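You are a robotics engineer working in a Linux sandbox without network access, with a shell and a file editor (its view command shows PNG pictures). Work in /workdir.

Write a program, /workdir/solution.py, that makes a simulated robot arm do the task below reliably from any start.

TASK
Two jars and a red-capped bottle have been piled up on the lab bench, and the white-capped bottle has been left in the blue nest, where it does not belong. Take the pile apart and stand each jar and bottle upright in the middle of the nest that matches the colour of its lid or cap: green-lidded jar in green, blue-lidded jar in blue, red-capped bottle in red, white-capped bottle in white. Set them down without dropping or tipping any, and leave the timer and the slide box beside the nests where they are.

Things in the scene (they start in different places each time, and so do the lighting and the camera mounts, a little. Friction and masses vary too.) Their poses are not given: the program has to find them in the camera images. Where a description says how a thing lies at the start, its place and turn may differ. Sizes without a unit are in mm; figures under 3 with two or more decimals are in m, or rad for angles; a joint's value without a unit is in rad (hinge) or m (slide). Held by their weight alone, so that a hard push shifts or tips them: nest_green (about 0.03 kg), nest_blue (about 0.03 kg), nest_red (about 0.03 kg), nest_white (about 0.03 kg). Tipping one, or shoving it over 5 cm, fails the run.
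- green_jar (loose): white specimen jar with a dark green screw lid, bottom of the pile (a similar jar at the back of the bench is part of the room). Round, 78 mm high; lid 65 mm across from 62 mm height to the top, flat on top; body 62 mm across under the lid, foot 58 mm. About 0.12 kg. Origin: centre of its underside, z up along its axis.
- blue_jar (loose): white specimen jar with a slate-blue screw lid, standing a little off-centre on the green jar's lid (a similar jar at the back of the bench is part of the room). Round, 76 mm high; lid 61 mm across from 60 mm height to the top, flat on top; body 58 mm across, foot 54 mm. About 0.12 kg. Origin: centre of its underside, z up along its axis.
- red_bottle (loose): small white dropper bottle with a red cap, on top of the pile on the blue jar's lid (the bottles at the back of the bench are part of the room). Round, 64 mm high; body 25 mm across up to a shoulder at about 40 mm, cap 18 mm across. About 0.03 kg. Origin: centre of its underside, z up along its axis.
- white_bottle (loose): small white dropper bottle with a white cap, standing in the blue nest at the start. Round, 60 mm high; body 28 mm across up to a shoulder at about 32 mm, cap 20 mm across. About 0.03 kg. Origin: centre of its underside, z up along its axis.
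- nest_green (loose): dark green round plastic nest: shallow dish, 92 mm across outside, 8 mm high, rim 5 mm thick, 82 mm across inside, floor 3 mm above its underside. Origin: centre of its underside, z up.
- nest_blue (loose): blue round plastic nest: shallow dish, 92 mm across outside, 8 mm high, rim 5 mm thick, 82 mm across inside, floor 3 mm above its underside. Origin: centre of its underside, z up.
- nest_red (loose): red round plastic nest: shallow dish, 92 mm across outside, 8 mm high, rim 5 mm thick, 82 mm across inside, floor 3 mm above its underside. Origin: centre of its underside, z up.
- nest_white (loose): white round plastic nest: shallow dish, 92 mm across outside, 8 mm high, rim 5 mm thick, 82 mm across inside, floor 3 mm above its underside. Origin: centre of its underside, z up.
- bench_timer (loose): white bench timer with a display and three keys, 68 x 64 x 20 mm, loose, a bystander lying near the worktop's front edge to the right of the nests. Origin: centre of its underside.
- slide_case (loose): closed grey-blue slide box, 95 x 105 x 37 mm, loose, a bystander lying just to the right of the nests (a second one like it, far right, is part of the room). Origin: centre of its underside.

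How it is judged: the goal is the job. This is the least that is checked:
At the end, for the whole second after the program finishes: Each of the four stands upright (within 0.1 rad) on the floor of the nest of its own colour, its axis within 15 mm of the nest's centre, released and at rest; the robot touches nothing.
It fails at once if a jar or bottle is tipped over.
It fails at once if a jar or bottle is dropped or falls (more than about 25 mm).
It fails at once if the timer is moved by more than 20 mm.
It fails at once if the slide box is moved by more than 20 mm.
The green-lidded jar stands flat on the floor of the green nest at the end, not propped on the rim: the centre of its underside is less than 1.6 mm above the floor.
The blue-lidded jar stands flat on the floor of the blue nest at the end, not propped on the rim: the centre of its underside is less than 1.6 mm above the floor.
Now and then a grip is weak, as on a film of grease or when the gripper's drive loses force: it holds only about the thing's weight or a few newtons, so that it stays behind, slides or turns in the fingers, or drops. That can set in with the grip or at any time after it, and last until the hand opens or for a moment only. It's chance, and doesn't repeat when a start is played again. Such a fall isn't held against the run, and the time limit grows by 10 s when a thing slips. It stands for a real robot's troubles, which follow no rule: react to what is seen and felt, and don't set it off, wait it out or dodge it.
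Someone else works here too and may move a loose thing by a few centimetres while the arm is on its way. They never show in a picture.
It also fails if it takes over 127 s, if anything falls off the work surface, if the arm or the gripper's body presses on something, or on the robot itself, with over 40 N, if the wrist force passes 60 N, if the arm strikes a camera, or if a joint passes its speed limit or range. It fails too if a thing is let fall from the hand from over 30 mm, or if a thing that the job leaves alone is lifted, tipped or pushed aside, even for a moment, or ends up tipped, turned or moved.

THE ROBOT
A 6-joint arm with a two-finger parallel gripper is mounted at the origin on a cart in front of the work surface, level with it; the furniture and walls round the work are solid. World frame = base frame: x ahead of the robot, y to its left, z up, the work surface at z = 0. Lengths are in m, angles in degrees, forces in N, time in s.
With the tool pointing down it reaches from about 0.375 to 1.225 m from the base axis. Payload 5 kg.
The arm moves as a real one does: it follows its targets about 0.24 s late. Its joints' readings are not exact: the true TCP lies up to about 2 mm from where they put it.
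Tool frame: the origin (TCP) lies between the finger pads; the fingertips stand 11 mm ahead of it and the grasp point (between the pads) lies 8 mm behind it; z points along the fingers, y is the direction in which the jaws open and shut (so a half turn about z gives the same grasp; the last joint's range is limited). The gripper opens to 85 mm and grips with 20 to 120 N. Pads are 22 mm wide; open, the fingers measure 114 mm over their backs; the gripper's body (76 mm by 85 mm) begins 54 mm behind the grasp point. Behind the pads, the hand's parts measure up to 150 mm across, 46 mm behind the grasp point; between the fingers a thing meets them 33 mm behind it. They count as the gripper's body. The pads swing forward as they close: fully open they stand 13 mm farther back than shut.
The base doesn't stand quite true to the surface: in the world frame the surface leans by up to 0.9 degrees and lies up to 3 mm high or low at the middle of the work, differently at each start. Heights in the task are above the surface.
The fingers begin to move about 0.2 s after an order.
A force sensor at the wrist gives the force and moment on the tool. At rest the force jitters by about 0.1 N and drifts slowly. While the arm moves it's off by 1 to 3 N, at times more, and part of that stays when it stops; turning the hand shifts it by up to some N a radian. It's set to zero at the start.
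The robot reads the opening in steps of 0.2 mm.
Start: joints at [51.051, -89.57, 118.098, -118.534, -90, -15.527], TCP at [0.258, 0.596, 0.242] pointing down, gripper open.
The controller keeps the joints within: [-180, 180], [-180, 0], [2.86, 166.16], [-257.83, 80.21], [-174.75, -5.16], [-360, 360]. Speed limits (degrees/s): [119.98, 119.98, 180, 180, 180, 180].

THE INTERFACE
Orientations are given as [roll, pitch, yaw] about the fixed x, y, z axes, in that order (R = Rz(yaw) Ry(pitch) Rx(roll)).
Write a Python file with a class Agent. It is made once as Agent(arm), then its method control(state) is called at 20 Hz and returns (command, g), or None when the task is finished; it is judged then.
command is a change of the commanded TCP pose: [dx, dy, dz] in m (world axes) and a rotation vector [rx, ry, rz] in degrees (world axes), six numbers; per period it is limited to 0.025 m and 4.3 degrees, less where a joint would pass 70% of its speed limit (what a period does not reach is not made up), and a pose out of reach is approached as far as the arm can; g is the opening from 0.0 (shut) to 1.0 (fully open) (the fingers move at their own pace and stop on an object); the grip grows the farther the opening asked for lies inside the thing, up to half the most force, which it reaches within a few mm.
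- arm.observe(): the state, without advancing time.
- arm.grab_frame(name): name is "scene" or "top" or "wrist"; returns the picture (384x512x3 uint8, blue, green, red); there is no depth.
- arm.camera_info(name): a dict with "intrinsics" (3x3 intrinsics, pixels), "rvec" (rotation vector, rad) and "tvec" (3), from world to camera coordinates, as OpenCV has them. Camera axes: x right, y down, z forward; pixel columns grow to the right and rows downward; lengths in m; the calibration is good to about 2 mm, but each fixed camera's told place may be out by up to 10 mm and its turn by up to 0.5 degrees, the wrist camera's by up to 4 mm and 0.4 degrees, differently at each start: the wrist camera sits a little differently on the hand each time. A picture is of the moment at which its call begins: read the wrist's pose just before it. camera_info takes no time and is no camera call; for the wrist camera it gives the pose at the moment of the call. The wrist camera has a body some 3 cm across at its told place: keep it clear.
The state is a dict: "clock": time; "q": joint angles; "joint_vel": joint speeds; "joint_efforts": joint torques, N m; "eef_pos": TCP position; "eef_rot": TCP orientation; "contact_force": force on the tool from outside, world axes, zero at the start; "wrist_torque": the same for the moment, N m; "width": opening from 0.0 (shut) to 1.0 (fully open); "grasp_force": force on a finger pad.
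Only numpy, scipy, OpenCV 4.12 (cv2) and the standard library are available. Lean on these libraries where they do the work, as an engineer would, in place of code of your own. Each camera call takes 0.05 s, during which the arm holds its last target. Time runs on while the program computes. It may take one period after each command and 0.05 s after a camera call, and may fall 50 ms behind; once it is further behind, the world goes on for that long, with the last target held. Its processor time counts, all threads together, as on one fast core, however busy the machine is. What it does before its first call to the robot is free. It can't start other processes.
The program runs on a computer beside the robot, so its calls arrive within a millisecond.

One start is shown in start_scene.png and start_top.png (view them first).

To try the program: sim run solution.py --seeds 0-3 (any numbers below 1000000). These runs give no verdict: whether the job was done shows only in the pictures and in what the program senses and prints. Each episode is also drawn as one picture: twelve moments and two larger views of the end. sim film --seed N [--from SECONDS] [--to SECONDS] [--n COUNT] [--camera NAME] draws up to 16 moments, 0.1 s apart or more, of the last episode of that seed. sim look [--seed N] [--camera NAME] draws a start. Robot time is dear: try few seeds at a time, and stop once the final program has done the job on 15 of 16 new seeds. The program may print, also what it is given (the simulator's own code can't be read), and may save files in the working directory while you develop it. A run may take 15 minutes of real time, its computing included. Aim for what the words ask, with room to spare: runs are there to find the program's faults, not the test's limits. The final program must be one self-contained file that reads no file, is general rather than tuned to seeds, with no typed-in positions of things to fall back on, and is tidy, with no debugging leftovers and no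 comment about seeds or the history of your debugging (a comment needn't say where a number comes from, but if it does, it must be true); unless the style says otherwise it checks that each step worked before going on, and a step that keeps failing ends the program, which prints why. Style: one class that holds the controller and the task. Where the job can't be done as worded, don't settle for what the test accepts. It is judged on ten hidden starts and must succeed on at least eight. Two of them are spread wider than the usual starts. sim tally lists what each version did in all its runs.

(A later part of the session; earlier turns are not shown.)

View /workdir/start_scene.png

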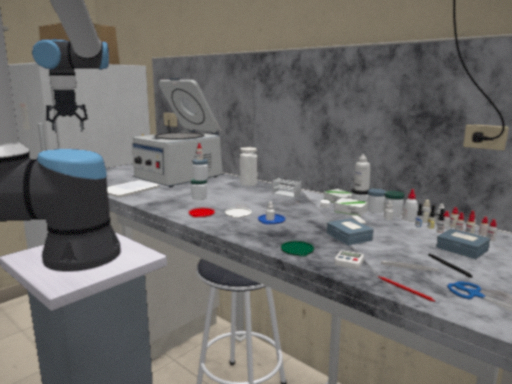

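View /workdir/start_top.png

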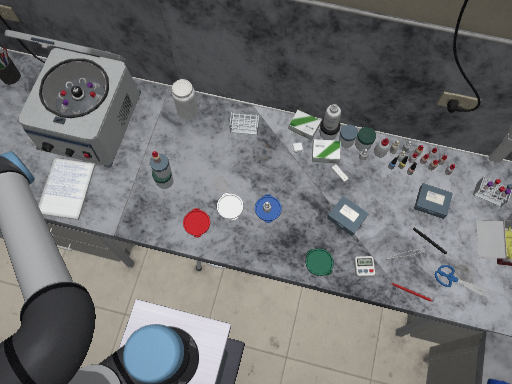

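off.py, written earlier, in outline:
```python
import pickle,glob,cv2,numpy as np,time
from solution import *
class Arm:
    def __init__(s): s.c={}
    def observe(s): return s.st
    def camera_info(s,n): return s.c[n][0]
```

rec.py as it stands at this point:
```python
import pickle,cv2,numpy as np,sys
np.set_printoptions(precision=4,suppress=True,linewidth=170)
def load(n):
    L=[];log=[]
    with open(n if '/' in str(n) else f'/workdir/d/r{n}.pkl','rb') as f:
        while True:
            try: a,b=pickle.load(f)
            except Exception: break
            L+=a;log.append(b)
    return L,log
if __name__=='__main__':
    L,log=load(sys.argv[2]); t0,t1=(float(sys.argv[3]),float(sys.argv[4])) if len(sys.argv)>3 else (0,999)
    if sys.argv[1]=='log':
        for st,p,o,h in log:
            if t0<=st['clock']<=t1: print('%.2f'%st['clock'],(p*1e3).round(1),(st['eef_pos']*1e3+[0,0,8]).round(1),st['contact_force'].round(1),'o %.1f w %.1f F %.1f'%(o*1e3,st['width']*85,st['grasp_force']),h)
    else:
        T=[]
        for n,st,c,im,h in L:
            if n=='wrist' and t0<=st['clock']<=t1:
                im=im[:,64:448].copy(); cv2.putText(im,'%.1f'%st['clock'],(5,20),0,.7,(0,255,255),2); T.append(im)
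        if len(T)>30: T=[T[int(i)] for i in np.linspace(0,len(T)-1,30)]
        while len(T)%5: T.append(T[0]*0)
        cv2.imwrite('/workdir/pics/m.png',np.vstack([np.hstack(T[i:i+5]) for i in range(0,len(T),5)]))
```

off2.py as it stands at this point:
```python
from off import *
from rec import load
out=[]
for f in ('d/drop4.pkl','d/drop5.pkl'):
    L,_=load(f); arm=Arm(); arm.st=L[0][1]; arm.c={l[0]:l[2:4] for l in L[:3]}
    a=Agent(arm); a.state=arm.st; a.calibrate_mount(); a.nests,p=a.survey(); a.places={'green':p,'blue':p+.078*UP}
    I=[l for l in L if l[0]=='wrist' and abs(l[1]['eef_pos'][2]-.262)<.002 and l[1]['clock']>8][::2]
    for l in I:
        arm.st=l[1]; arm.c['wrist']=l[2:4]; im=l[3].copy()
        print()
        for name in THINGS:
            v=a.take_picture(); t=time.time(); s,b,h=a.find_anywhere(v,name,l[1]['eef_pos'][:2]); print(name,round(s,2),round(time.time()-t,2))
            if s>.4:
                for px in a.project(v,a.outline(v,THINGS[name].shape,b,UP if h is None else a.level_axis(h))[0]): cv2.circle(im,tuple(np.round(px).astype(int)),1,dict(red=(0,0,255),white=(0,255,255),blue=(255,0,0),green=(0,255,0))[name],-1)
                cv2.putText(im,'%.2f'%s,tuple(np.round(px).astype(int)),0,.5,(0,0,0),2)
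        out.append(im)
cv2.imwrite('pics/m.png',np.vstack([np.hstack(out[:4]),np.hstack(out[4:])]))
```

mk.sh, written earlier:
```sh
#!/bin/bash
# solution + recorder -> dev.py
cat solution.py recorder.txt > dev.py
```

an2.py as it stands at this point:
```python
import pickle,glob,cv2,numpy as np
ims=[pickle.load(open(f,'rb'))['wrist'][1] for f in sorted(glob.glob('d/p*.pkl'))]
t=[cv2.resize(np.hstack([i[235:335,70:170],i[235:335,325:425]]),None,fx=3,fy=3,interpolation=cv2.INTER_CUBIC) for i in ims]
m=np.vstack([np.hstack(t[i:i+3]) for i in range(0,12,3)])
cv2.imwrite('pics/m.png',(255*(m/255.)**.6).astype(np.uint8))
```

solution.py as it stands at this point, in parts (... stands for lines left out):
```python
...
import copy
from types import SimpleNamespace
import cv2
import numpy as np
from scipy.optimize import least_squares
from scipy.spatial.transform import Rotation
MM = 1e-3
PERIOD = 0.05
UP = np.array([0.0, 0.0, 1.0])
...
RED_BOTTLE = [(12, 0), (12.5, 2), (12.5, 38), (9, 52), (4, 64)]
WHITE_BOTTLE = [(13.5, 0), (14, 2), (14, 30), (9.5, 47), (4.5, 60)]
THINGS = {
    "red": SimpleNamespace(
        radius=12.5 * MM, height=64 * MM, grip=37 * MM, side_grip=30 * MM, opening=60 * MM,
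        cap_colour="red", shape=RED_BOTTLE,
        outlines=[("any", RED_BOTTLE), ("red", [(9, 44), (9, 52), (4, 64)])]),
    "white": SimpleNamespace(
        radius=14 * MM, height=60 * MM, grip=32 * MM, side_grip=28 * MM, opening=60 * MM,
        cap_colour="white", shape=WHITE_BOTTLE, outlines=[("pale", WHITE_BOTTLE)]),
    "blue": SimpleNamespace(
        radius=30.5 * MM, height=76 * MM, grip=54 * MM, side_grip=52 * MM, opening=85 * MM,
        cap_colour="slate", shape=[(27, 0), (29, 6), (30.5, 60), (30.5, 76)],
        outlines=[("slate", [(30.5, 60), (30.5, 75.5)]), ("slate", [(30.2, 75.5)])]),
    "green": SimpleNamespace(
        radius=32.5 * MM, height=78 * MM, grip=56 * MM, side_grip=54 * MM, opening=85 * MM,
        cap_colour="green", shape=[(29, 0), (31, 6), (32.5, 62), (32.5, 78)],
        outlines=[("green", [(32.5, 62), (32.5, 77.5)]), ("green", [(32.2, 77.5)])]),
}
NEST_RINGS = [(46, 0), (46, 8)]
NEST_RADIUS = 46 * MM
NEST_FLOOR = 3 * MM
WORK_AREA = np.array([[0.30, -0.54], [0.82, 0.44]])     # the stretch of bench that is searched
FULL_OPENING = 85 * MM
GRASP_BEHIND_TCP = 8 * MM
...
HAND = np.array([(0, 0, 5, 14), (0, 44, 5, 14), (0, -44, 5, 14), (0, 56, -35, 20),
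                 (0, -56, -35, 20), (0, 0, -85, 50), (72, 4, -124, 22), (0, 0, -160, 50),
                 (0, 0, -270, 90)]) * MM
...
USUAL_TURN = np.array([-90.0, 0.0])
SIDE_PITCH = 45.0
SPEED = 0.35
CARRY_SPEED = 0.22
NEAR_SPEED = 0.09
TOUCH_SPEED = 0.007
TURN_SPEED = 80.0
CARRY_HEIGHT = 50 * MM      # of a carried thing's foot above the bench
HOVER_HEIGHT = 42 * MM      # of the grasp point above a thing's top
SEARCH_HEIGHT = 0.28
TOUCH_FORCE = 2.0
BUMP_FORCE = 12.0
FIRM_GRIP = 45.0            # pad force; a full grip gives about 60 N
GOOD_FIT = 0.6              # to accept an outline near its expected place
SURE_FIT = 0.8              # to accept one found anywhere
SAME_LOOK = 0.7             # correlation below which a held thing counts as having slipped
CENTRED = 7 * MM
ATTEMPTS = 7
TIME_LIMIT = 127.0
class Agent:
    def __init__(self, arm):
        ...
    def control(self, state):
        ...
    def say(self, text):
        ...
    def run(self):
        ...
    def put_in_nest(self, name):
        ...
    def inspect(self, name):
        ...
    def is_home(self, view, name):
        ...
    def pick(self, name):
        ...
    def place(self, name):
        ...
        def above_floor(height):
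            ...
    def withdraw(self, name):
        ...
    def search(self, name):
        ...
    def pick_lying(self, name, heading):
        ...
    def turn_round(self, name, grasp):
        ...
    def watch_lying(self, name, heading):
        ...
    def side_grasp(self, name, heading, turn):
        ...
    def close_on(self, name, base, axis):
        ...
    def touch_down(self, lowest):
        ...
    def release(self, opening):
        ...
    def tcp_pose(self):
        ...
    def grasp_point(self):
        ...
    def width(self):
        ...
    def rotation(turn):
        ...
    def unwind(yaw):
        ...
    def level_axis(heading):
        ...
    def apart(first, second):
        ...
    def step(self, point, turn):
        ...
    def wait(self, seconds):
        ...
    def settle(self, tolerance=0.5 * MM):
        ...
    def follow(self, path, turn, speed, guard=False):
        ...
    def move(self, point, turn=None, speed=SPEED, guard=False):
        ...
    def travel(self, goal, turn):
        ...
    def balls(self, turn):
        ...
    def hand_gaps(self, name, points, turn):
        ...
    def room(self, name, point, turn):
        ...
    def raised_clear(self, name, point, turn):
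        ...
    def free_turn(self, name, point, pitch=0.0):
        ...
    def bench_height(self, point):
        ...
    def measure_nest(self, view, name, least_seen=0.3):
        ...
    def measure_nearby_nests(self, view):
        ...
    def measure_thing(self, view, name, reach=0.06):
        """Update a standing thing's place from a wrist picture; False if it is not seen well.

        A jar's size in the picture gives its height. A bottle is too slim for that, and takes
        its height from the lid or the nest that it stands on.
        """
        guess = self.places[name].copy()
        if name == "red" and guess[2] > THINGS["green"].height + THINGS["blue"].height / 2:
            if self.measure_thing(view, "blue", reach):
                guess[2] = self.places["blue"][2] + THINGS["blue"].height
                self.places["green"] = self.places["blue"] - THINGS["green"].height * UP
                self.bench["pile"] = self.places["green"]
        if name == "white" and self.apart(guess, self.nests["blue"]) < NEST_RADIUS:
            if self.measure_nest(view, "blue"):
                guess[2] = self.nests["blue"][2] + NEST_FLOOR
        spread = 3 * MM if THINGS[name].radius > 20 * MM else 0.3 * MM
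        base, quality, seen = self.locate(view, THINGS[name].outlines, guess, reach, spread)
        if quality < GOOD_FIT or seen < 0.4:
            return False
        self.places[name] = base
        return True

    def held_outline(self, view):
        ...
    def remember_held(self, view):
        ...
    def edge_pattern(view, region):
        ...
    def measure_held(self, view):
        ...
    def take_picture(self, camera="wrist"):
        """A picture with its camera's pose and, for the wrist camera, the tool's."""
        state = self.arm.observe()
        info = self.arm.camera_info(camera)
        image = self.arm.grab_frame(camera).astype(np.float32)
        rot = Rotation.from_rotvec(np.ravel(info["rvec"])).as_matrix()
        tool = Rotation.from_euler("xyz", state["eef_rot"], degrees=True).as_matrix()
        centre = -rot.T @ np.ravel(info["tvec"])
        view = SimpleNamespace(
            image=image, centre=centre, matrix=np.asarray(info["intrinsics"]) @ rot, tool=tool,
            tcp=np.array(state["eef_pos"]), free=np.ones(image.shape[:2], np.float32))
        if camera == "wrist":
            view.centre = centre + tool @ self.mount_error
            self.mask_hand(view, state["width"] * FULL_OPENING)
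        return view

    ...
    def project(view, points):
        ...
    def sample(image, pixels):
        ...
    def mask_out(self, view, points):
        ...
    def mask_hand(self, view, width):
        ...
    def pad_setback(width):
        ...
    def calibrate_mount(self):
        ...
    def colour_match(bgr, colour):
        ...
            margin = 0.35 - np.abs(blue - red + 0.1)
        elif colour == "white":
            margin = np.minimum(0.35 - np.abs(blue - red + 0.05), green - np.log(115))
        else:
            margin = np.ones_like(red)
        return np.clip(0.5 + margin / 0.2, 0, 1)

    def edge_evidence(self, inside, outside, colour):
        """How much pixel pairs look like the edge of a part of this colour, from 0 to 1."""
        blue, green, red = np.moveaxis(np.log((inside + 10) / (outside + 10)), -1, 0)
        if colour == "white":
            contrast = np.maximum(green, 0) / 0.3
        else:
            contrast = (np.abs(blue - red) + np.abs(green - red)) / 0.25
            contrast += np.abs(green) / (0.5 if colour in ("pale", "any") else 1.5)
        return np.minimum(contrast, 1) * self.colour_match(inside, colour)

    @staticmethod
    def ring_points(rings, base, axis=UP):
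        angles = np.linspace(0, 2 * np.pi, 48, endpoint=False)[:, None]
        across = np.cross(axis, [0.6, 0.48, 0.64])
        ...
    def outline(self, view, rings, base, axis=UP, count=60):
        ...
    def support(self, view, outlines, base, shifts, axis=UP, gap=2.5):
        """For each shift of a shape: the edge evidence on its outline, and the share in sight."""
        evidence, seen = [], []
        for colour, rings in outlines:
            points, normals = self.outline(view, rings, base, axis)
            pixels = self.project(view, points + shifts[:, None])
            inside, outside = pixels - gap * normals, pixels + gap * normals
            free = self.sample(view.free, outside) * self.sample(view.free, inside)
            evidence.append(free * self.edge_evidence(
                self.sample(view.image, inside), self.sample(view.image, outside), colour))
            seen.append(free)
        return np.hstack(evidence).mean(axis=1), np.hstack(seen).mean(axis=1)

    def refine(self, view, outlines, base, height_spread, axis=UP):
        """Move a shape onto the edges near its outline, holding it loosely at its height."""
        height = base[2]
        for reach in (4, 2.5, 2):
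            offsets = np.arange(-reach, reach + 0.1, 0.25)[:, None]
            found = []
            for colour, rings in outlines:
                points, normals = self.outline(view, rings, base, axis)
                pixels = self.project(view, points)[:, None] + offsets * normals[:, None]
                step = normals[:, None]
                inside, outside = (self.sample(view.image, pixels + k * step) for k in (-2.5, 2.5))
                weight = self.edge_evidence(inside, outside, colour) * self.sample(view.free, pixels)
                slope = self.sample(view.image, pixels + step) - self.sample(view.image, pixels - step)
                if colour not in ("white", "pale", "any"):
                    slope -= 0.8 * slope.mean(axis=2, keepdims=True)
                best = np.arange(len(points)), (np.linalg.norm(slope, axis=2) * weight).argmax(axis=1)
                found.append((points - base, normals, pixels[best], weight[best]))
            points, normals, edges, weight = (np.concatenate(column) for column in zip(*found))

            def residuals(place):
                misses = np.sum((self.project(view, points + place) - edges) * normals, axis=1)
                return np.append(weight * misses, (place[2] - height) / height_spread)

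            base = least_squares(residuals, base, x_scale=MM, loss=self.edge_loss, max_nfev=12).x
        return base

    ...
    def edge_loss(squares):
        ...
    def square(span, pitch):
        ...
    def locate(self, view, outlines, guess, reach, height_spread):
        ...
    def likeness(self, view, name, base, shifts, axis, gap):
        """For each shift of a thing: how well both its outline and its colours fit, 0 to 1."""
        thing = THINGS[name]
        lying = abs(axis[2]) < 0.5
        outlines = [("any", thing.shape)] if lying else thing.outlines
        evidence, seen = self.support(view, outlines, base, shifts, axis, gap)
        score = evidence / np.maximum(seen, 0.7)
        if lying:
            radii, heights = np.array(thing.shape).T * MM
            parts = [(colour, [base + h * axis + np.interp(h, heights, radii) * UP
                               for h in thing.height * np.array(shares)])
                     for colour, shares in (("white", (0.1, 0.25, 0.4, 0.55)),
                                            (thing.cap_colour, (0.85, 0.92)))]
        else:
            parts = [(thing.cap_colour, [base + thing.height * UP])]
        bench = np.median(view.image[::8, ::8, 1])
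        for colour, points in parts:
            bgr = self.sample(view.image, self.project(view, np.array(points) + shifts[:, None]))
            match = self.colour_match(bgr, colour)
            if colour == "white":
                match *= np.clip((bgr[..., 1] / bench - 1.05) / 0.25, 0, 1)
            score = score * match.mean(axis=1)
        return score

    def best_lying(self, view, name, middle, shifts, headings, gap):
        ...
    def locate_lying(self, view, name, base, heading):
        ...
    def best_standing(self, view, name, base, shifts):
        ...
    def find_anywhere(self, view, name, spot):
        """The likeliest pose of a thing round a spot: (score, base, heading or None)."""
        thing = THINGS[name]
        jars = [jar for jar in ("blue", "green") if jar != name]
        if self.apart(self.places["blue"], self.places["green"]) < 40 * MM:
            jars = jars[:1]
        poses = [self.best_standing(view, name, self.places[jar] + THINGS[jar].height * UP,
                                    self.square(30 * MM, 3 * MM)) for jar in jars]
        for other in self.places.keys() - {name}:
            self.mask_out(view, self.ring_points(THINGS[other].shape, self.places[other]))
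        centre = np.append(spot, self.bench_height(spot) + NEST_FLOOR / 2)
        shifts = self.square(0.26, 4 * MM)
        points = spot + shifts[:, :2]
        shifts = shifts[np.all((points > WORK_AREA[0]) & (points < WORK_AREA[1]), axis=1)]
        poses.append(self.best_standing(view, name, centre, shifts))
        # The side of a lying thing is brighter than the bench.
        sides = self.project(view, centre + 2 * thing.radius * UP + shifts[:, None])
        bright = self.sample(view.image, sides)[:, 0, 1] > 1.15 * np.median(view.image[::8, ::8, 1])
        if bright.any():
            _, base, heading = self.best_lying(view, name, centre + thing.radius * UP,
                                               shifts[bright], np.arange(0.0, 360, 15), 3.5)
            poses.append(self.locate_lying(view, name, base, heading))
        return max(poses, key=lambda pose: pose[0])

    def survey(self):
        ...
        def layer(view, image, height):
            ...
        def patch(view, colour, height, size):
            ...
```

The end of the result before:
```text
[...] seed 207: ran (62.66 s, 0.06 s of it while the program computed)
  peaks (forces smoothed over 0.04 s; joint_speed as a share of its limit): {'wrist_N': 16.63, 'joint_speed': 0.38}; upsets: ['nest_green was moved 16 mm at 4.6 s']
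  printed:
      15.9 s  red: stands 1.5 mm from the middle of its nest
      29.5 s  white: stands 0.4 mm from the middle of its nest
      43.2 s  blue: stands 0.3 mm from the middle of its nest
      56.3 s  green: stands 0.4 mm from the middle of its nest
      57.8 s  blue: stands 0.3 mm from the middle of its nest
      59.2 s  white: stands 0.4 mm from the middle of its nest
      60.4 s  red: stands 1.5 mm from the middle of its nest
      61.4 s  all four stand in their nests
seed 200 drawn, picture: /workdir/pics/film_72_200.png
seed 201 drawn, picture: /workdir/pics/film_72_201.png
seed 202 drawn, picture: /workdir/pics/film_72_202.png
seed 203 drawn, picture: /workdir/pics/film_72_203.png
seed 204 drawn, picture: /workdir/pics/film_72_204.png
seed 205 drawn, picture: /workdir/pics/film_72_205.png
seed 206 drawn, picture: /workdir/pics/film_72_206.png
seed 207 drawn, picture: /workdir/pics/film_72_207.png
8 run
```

```bash
cd /workdir; sim film --seed 203 --from 48 --to 60 --n 12 --camera wrist; sim run solution.py --seeds 208-215 | grep -v drawn
```

```text
picture: /workdir/pics/part_1_203.png
seed 208: ran (67.35 s)
  peaks (forces smoothed over 0.04 s; joint_speed as a share of its limit): {'wrist_N': 17.28, 'joint_speed': 0.32}
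  printed:
      15.9 s  red: stands 0.2 mm from the middle of its nest
      28.5 s  white: stands 0.3 mm from the middle of its nest
      43.6 s  blue: stands 0.4 mm from the middle of its nest
      61.2 s  green: stands 0.7 mm from the middle of its nest
      62.5 s  blue: stands 0.4 mm from the middle of its nest
      63.8 s  white: stands 0.4 mm from the middle of its nest
      65.1 s  red: stands 0.2 mm from the middle of its nest
      66.0 s  all four stand in their nests
seed 209: ran (60.15 s)
  peaks (forces smoothed over 0.04 s; joint_speed as a share of its limit): {'wrist_N': 15.41, 'joint_speed': 0.31}
  printed:
      15.0 s  red: stands 0.1 mm from the middle of its nest
      27.6 s  white: stands 0.4 mm from the middle of its nest
      41.2 s  blue: stands 0.2 mm from the middle of its nest
      53.5 s  green: stands 0.4 mm from the middle of its nest
      54.6 s  blue: stands 0.3 mm from the middle of its nest
      55.9 s  white: stands 0.3 mm from the middle of its nest
      57.9 s  red: stands 0.3 mm from the middle of its nest
      58.9 s  all four stand in their nests
seed 210: ran (64.25 s, 0.1 s of it while the program computed)
  peaks (forces smoothed over 0.04 s; joint_speed as a share of its limit): {'wrist_N': 20.96, 'joint_speed': 0.34}; upsets: ['nest_green was moved 23 mm at 10.2 s']
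  printed:
      16.1 s  red: stands 0.4 mm from the middle of its nest
      29.5 s  white: stands 0.6 mm from the middle of its nest
      43.4 s  blue: stands 0.1 mm from the middle of its nest
      58.0 s  green: stands 0.5 mm from the middle of its nest
      59.3 s  blue: stands 0.2 mm from the middle of its nest
      60.8 s  white: stands 0.9 mm from the middle of its nest
      62.0 s  red: stands 0.3 mm from the middle of its nest
      63.0 s  all four stand in their nests
seed 211: ran (40.14 s, 2.84 s of it while the program computed)
  peaks (forces smoothed over 0.04 s; joint_speed as a share of its limit): {'wrist_N': 15.48, 'joint_speed': 0.26}; upsets: ['nest_green was moved 22 mm at 9.3 s']
  printed:
      15.6 s  red: stands 0.6 mm from the middle of its nest
      28.3 s  white: does not stand where it was
      38.4 s  stopped: the white one is nowhere to be seen
seed 212: ran (65.6 s)
  peaks (forces smoothed over 0.04 s; joint_speed as a share of its limit): {'wrist_N': 17.2, 'joint_speed': 0.36}
  printed:
      16.9 s  red: stands 0.6 mm from the middle of its nest
      30.6 s  white: stands 0.9 mm from the middle of its nest
      44.0 s  blue: stands 0.3 mm from the middle of its nest
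      59.1 s  green: stands 0.2 mm from the middle of its nest
      60.4 s  blue: stands 0.3 mm from the middle of its nest
      62.0 s  white: stands 1.0 mm from the middle of its nest
      63.4 s  red: stands 0.6 mm from the middle of its nest
      64.3 s  all four stand in their nests
seed 213: ran (66.9 s, 0.05 s of it while the program computed)
  peaks (forces smoothed over 0.04 s; joint_speed as a share of its limit): {'wrist_N': 16.72, 'joint_speed': 0.31}
  printed:
      17.1 s  red: stands 0.2 mm from the middle of its nest
      30.7 s  white: stands 0.2 mm from the middle of its nest
      45.0 s  blue: stands 0.3 mm from the middle of its nest
      58.7 s  green: stands 0.7 mm from the middle of its nest
      60.8 s  blue: stands 0.4 mm from the middle of its nest
      62.7 s  white: stands 0.2 mm from the middle of its nest
      64.7 s  red: stands 0.2 mm from the middle of its nest
      65.6 s  all four stand in their nests
seed 214: ran (70.38 s, 0.07 s of it while the program computed)
  peaks (forces smoothed over 0.04 s; joint_speed as a share of its limit): {'wrist_N': 13.96, 'joint_speed': 0.31}; upsets: ['nest_green was moved 24 mm at 10.2 s']
  printed:
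      16.4 s  red: stands 1.1 mm from the middle of its nest
      30.0 s  white: stands 0.7 mm from the middle of its nest
      43.2 s  blue: stands 0.3 mm from the middle of its nest
      48.7 s  green: the grip is not sound, taking hold again
      63.6 s  green: stands 0.5 mm from the middle of its nest
      64.9 s  blue: stands 0.1 mm from the middle of its nest
      66.7 s  white: stands 0.7 mm from the middle of its nest
      68.1 s  red: stands 1.3 mm from the middle of its nest
      69.1 s  all four stand in their nests
seed 215: ran (62.91 s, 0.06 s of it while the program computed)
  peaks (forces smoothed over 0.04 s; joint_speed as a share of its limit): {'wrist_N': 20.33, 'joint_speed': 0.34}; upsets: ['nest_green was moved 25 mm at 9.3 s']
  printed:
      15.2 s  red: stands 0.7 mm from the middle of its nest
      27.7 s  white: stands 0.2 mm from the middle of its nest
      41.6 s  blue: stands 0.5 mm from the middle of its nest
      56.8 s  green: stands 0.4 mm from the middle of its nest
      58.0 s  blue: stands 0.6 mm from the middle of its nest
      59.4 s  white: stands 0.4 mm from the middle of its nest
      60.7 s  red: stands 0.6 mm from the middle of its nest
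      61.6 s  all four stand in their nests
8 run
```

View /workdir/pics/part_1_203.png

```bash
cd /workdir; ls pics/*211*; sim film --seed 211 --from 25 --to 31 --n 8 --camera wrist
```

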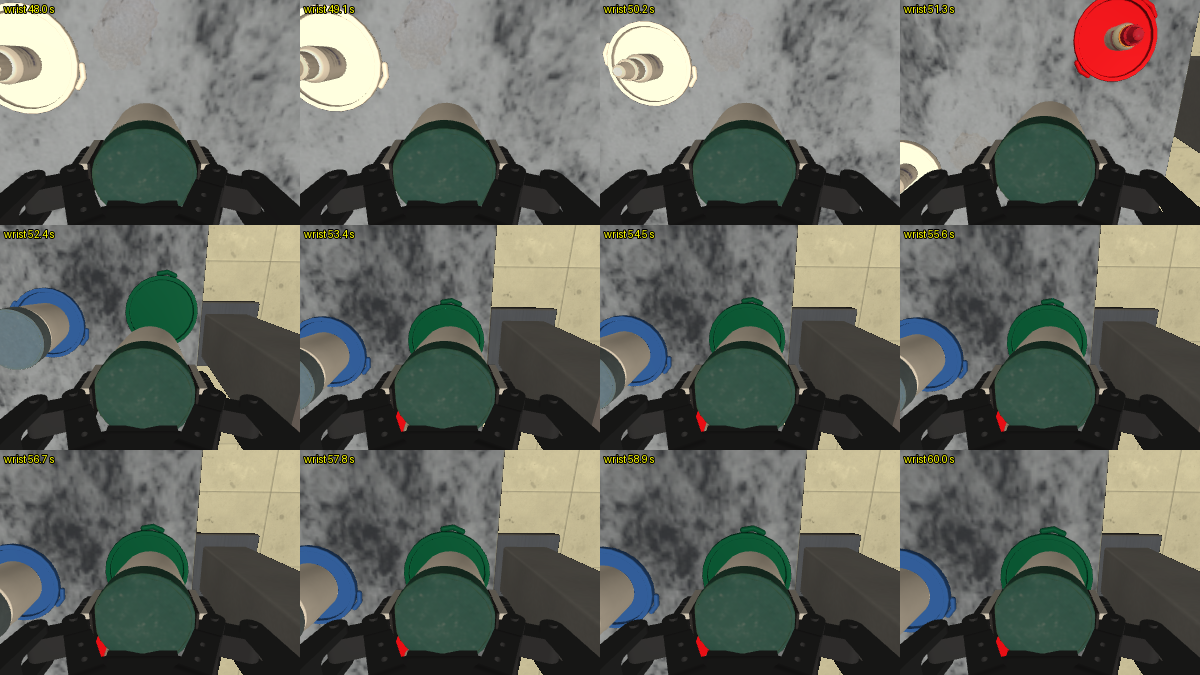

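```text
pics/film_80_211.png
picture: /workdir/pics/part_2_211.png
```

View /workdir/pics/part_2_211.png

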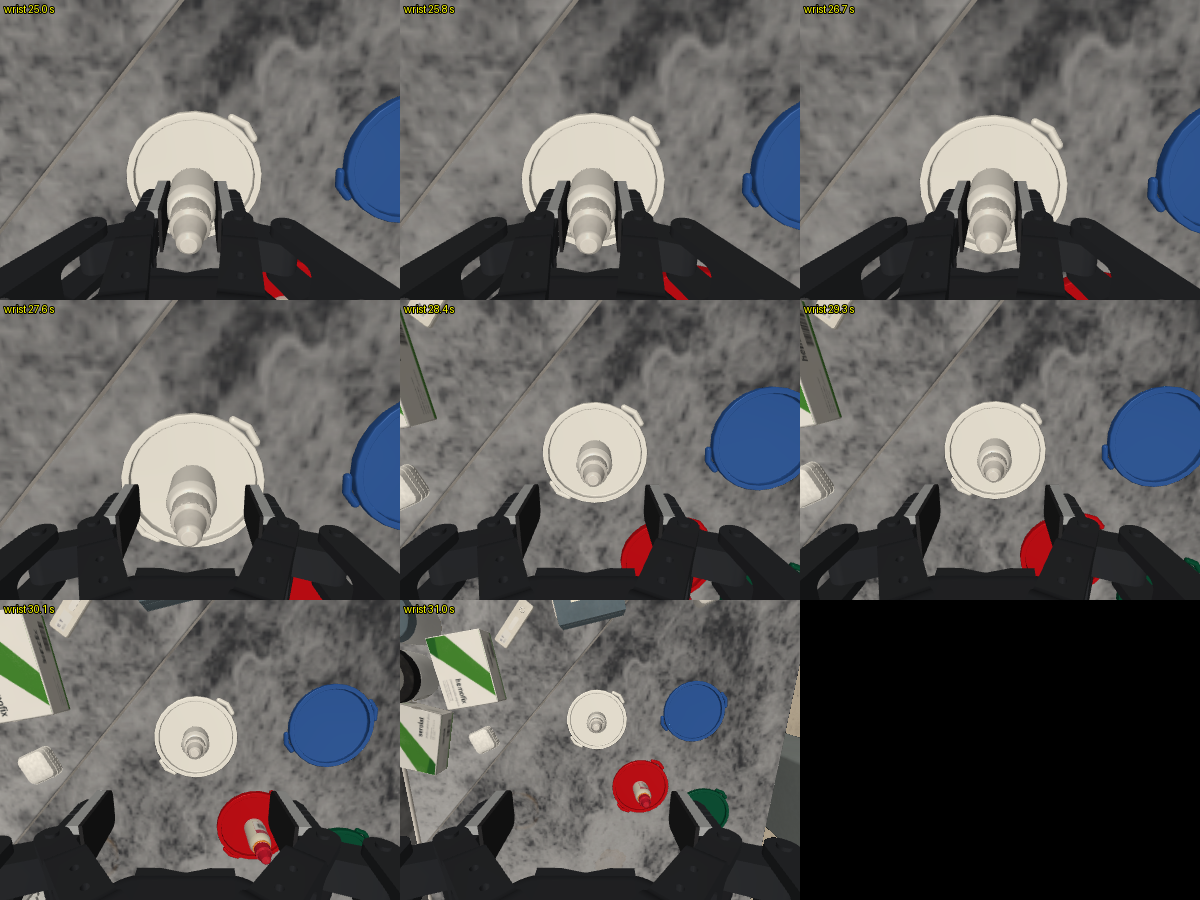

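```bash
cd /workdir; cp solution.py v3.py; python3 - <<'E'
s=open('solution.py').read()
def R(a,b):
    global s
    assert s.count(a)==1,a
    s=s.replace(a,b)
R("def edge_evidence(self, inside, outside, colour):","def edge_evidence(self, view, inside, outside, colour):")
R('''        else:
            contrast = (np.abs(blue - red) + np.abs(green - red)) / 0.25
            contrast += np.abs(green) / (0.5 if colour in ("pale", "any") else 1.5)
''','''        else:
            contrast = (np.abs(blue - red) + np.abs(green - red)) / 0.25
            contrast += np.abs(green) / (0.5 if colour in ("pale", "any") else 1.5)
        if colour == "pale":
            # Against the plain floor of the white nest, even faint shading marks an edge.
            on_white = np.clip((outside[..., 1] / view.bench_grey - 1.25) / 0.2, 0, 1)
            contrast += on_white * np.maximum(-green, 0) / 0.15
''')
R('''self.edge_evidence(
                self.sample(view.image, inside)''','''self.edge_evidence(
                view, self.sample(view.image, inside)''')
R('''                weight = self.edge_evidence(inside, outside, colour) * self.sample(view.free, pixels)
''','''                weight = self.edge_evidence(view, inside, outside, colour)
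                weight *= self.sample(view.free, pixels)
''')
R('''            self.mask_hand(view, state["width"] * FULL_OPENING)
''','''            self.mask_hand(view, state["width"] * FULL_OPENING)
        view.bench_grey = np.median(image[::4, ::4, 1][view.free[::4, ::4] > 0])
''')
R("        bench = np.median(view.image[::8, ::8, 1])\n","")
R("bgr[..., 1] / bench - 1.05","bgr[..., 1] / view.bench_grey - 1.0")
R("1.15 * np.median(view.image[::8, ::8, 1])","1.1 * view.bench_grey")
open('solution.py','w').write(s)
E
./mk.sh; sim run dev.py --seeds 211
cat > off7.py <<'E'
from off import *
from rec import load
import v3, solution
for f in sorted(glob.glob('d/r*.pkl')):
  L,log=load(f); arm=Arm(); arm.st=L[0][1]; arm.c={l[0]:l[2:4] for l in L[:3]}
  A=[v3.Agent(arm),solution.Agent(arm)]
  for a in A: a.calibrate_mount()
  n,p=A[1].survey(); o=[]
  for l in L[3:]:
    z=l[1]['eef_pos']
    if not l[4] and a.apart(z,n['white'])<.03 and .08<z[2]<.12 and l[1]['width']<.75:
        arm.st=l[1]; arm.c['wrist']=l[2:4]
        r=[a.locate(a.take_picture(),THINGS['white'].outlines,np.append(z[:2],z[2]-.094),.06,.0003) for a in A]
        o.append('%.2f>%.2f (%.1f)'%(r[0][1],r[1][1],1e3*a.apart(r[1][0],z)))
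        v=a.take_picture(); a.mask_out(v,a.ring_points(THINGS['white'].shape,r[1][0])); b,q,s=a.locate(v,THINGS['white'].outlines,r[1][0],.06,.0003); o.append('[neg %.2f %.2f]'%(q,s))
  print(f,*o)
E
python3 off7.py; python3 off2.py 2>&1 | paste -sd' ' | sed 's/  /\n/g'
```

```text
seed 211: ran (70.03 s, 0.07 s of it while the program computed)
  peaks (forces smoothed over 0.04 s; joint_speed as a share of its limit): {'wrist_N': 15.48, 'joint_speed': 0.32}; upsets: ['nest_green was moved 22 mm at 9.3 s']
  printed:
    /workdir/d/r90218.pkl
      15.6 s  red: stands 0.6 mm from the middle of its nest
      23.3 s  white: the grip is not sound, taking hold again
      35.7 s  white: stands 0.5 mm from the middle of its nest
      49.7 s  blue: stands 0.1 mm from the middle of its nest
      63.8 s  green: stands 0.7 mm from the middle of its nest
      65.1 s  blue: stands 0.2 mm from the middle of its nest
      66.4 s  white: stands 0.6 mm from the middle of its nest
      67.8 s  red: stands 0.6 mm from the middle of its nest
      68.7 s  all four stand in their nests
seed 211 drawn, picture: /workdir/pics/film_81_211.png
1 run
d/r20080.pkl 0.90>1.00 (0.3) [neg 0.56 1.00]
d/r21712.pkl 0.86>0.97 (0.3) [neg 0.45 1.00]
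d/r22595.pkl 0.87>0.99 (0.4) [neg 0.51 1.00] 0.87>0.99 (1.8) [neg 0.52 1.00]
d/r24332.pkl 0.77>0.90 (1.0) [neg 0.65 0.55] 0.77>0.91 (1.9) [neg 0.64 0.57]
d/r32859.pkl 0.93>1.00 (0.5) [neg 0.51 0.45] 0.93>1.00 (2.0) [neg 0.51 0.44]
d/r33014.pkl 0.95>1.00 (0.1) [neg 0.55 0.54]
d/r42865.pkl 0.85>1.00 (0.5) [neg 0.53 1.00] 0.84>1.00 (1.7) [neg 0.52 1.00]
d/r55043.pkl 0.90>1.00 (0.4) [neg 0.60 0.47] 0.90>1.00 (1.9) [neg 0.58 0.50]
d/r63552.pkl 0.85>0.93 (0.8) [neg 0.58 0.37] 0.87>0.98 (0.4) [neg 0.69 0.38]
d/r78207.pkl 0.77>0.90 (0.3) [neg 0.49 1.00] 0.76>0.94 (2.1) [neg 0.48 1.00]
d/r90218.pkl 0.42>1.00 (0.8) [neg 0.44 1.00] 0.44>1.00 (1.8) [neg 0.44 0.99]
d/r90630.pkl 0.91>1.00 (0.4) [neg 0.45 0.54]
d/r9236.pkl 0.93>1.00 (0.9) [neg 0.55 0.46]
 red 0.95 0.63 white 0.76 0.45 blue 0.53 0.5 green 0.66 0.49
red 1.0 0.52 white 0.92 0.5 blue 0.55 0.55 green 0.74 0.53
red 0.95 0.53 white 0.92 0.56 blue 0.98 0.55 green 0.6 0.52
red 1.0 0.47 white 1.0 0.4 blue 0.7 0.43 green 0.99 0.43
red 1.0 0.48 white 0.95 0.4 blue 0.64 0.44 green 0.1 0.48
red 1.0 0.43 white 1.0 0.4 blue 0.59 0.5 green 0.71 0.45
red 1.0 0.54 white 0.65 0.41 blue 0.5 0.5 green 0.28 0.46
red 0.89 0.52 white 1.0 0.49 blue 0.8 0.5 green 1.0 0.53
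```

```bash
cd /workdir; python3 - <<'E'
s=open('solution.py').read()
a='''        if quality < GOOD_FIT or seen < 0.4:
'''
assert s.count(a)==1
s=s.replace(a,'''        # With no colour to go by, the white bottle needs the better fit.
        if quality < (SURE_FIT if name == "white" else GOOD_FIT) or seen < 0.4:
''')
open('solution.py','w').write(s)
E
sim run solution.py --seeds 300-307 > f1.txt; grep -v -E "drawn|stands [01]\.|printed" f1.txt
```

```text
seed 300: ran (63.75 s)
  peaks (forces smoothed over 0.04 s; joint_speed as a share of its limit): {'wrist_N': 14.4, 'joint_speed': 0.28}; upsets: ['nest_green was moved 15 mm at 9.6 s']
      62.5 s  all four stand in their nests
seed 301: ran (65.9 s, 0.05 s of it while the program computed)
  peaks (forces smoothed over 0.04 s; joint_speed as a share of its limit): {'wrist_N': 13.47, 'joint_speed': 0.3}; upsets: ['nest_green was moved 23 mm at 9.3 s']
      63.6 s  red: stands 2.1 mm from the middle of its nest
      64.6 s  all four stand in their nests
seed 302: ran (64.54 s, 0.09 s of it while the program computed)
  peaks (forces smoothed over 0.04 s; joint_speed as a share of its limit): {'wrist_N': 15.63, 'joint_speed': 0.3}; upsets: ['nest_green was moved 35 mm at 23.1 s']
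      63.2 s  all four stand in their nests
seed 303: ran (65.65 s)
  peaks (forces smoothed over 0.04 s; joint_speed as a share of its limit): {'wrist_N': 15.94, 'joint_speed': 0.27}
      34.3 s  blue: the grip is not sound, taking hold again
      64.3 s  all four stand in their nests
seed 304: ran (64.25 s)
  peaks (forces smoothed over 0.04 s; joint_speed as a share of its limit): {'wrist_N': 13.3, 'joint_speed': 0.32}
      63.0 s  all four stand in their nests
seed 305: ran (65.3 s, 0.05 s of it while the program computed)
  peaks (forces smoothed over 0.04 s; joint_speed as a share of its limit): {'wrist_N': 17.82, 'joint_speed': 0.29}; upsets: ['nest_green was moved 32 mm at 10.5 s']
      64.0 s  all four stand in their nests
seed 306: ran (79.3 s)
  peaks (forces smoothed over 0.04 s; joint_speed as a share of its limit): {'wrist_N': 16.51, 'joint_speed': 0.32}; upsets: ['nest_green was moved 31 mm at 9.4 s']
      13.0 s  red: has slid about 4 mm and turned 0 degrees
      26.1 s  white: the grip is not sound, taking hold again
      58.7 s  green: the grip is not sound, taking hold again
      78.0 s  all four stand in their nests
seed 307: ran (63.81 s, 0.06 s of it while the program computed)
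  peaks (forces smoothed over 0.04 s; joint_speed as a share of its limit): {'wrist_N': 12.91, 'joint_speed': 0.33}
      62.5 s  all four stand in their nests
8 run
```

```bash
cd /workdir; sim run solution.py --seeds 308-315 > f2.txt; grep -v -E "drawn|stands [01]\.|printed" f2.txt; python3 - <<'E'
import cv2,glob,numpy as np
T=[]
for s in range(300,316):
    im=cv2.imread(sorted(glob.glob(f'pics/film_*_{s}.png'))[-1])[675:,600:][110:370,130:490]
    im=cv2.resize(im,None,fx=1.35,fy=1.35,interpolation=cv2.INTER_CUBIC); cv2.putText(im,str(s),(5,22),0,.8,(0,255,255),2); T.append(im)
cv2.imwrite('pics/m.png',np.vstack([np.hstack(T[i:i+4]) for i in range(0,16,4)]))
E
sim tally | tail -30
```

View /workdir/pics/m.png

```text
seed 308: ran (61.65 s, 0.05 s of it while the program computed)
  peaks (forces smoothed over 0.04 s; joint_speed as a share of its limit): {'wrist_N': 16.45, 'joint_speed': 0.34}; upsets: ['nest_green was moved 21 mm at 5.0 s']
      60.4 s  all four stand in their nests
seed 309: ran (62.86 s, 0.06 s of it while the program computed)
  peaks (forces smoothed over 0.04 s; joint_speed as a share of its limit): {'wrist_N': 18.58, 'joint_speed': 0.34}
      61.6 s  all four stand in their nests
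seed 310: ran (67.61 s, 0.06 s of it while the program computed)
  peaks (forces smoothed over 0.04 s; joint_speed as a share of its limit): {'wrist_N': 19.36, 'joint_speed': 0.28}
      24.5 s  white: has slid about 1 mm and turned 0 degrees
      66.3 s  all four stand in their nests
seed 311: ran (61.75 s, 0.05 s of it while the program computed)
  peaks (forces smoothed over 0.04 s; joint_speed as a share of its limit): {'wrist_N': 18.75, 'joint_speed': 0.3}
      60.5 s  all four stand in their nests
seed 312: ran (64.6 s, 0.05 s of it while the program computed)
  peaks (forces smoothed over 0.04 s; joint_speed as a share of its limit): {'wrist_N': 17.72, 'joint_speed': 0.27}; upsets: ['nest_green was moved 31 mm at 22.1 s']
      63.3 s  all four stand in their nests
seed 313: ran (80.0 s)
  peaks (forces smoothed over 0.04 s; joint_speed as a share of its limit): {'wrist_N': 15.75, 'joint_speed': 0.3}; upsets: ['nest_green was moved 16 mm at 15.4 s']
       6.9 s  red: the grip is not sound, taking hold again
      27.2 s  white: the grip is not sound, taking hold again
      32.1 s  white: the grip is not sound, taking hold again
      78.7 s  all four stand in their nests
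seed 314: ran (66.15 s)
  peaks (forces smoothed over 0.04 s; joint_speed as a share of its limit): {'wrist_N': 18.37, 'joint_speed': 0.29}; upsets: ['nest_green was moved 18 mm at 9.0 s']
      64.8 s  all four stand in their nests
seed 315: ran (73.9 s)
  peaks (forces smoothed over 0.04 s; joint_speed as a share of its limit): {'wrist_N': 14.39, 'joint_speed': 0.28}
      36.0 s  blue: the grip is not sound, taking hold again
      40.6 s  blue: the grip is not sound, taking hold again
      72.6 s  all four stand in their nests
8 run
versions 1-1: 12 runs
version 2, probe2.py: 2 runs, on seeds 1-2; peak wrist force 1 N, highest fall 0 mm, largest shift of a thing to be left alone 0 mm
version 3, dev.py: 2 runs, on seeds 1-2; peak wrist force 26 N, highest fall 0 mm, largest shift of a thing to be left alone 0 mm
version 4, dev.py: 6 runs, on seeds 3-8; peak wrist force 26 N, highest fall 0 mm, largest shift of a thing to be left alone 0 mm
version 5, dev.py: 2 runs, on seeds 4-5; peak wrist force 10 N, highest fall 66 mm, largest shift of a thing to be left alone 0 mm
version 6, dev.py: 1 runs, on seeds 4; peak wrist force 15 N, highest fall 55 mm, largest shift of a thing to be left alone 0 mm
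version 7, dev.py: 2 runs, on seeds 5,8; peak wrist force 4 N, highest fall 0 mm, largest shift of a thing to be left alone 0 mm
version 8, dev.py: 2 runs, on seeds 5,8; peak wrist force 25 N, highest fall 46 mm, largest shift of a thing to be left alone 0 mm
version 9, probe.py: 30 runs, on seeds 100-129; peak wrist force 0 N, highest fall 0 mm, largest shift of a thing to be left alone 0 mm
version 10, dev.py: 5 runs, on seeds 0,3,11,111,124; peak wrist force 21 N, highest fall 0 mm, largest shift of a thing to be left alone 0 mm
version 11, solution.py: 16 runs, on seeds 200-215; peak wrist force 21 N, highest fall 0 mm, largest shift of a thing to be left alone 0 mm
version 12, dev.py: 1 runs, on seeds 211; peak wrist force 16 N, highest fall 0 mm, largest shift of a thing to be left alone 0 mm
version 13, solution.py as it stands: 16 runs, on seeds 300-315; peak wrist force 19 N, highest fall 0 mm, largest shift of a thing to be left alone 0 mm
```

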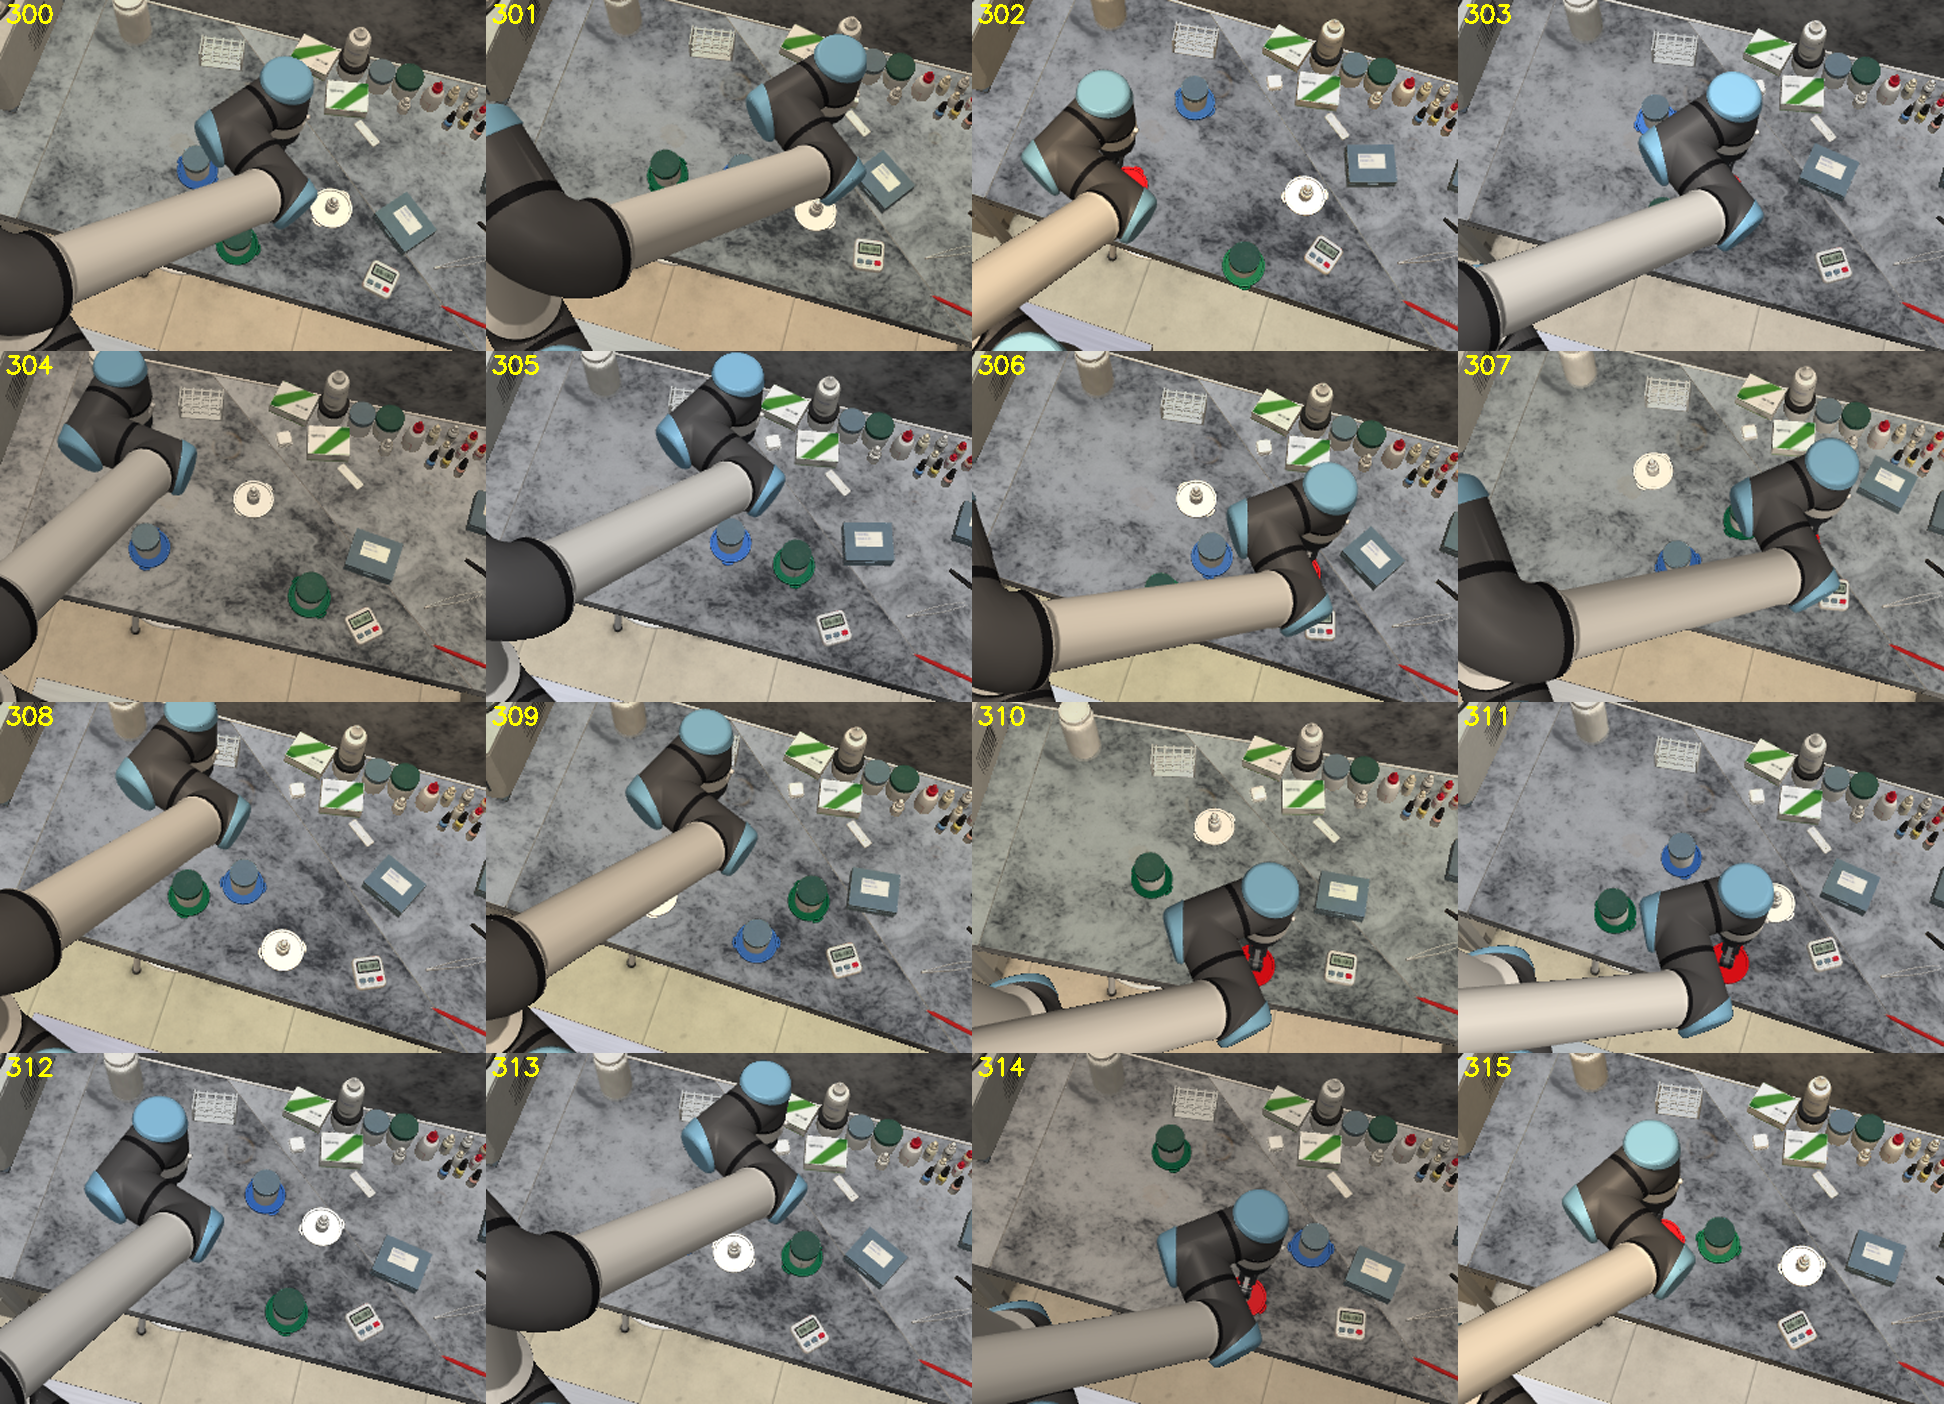

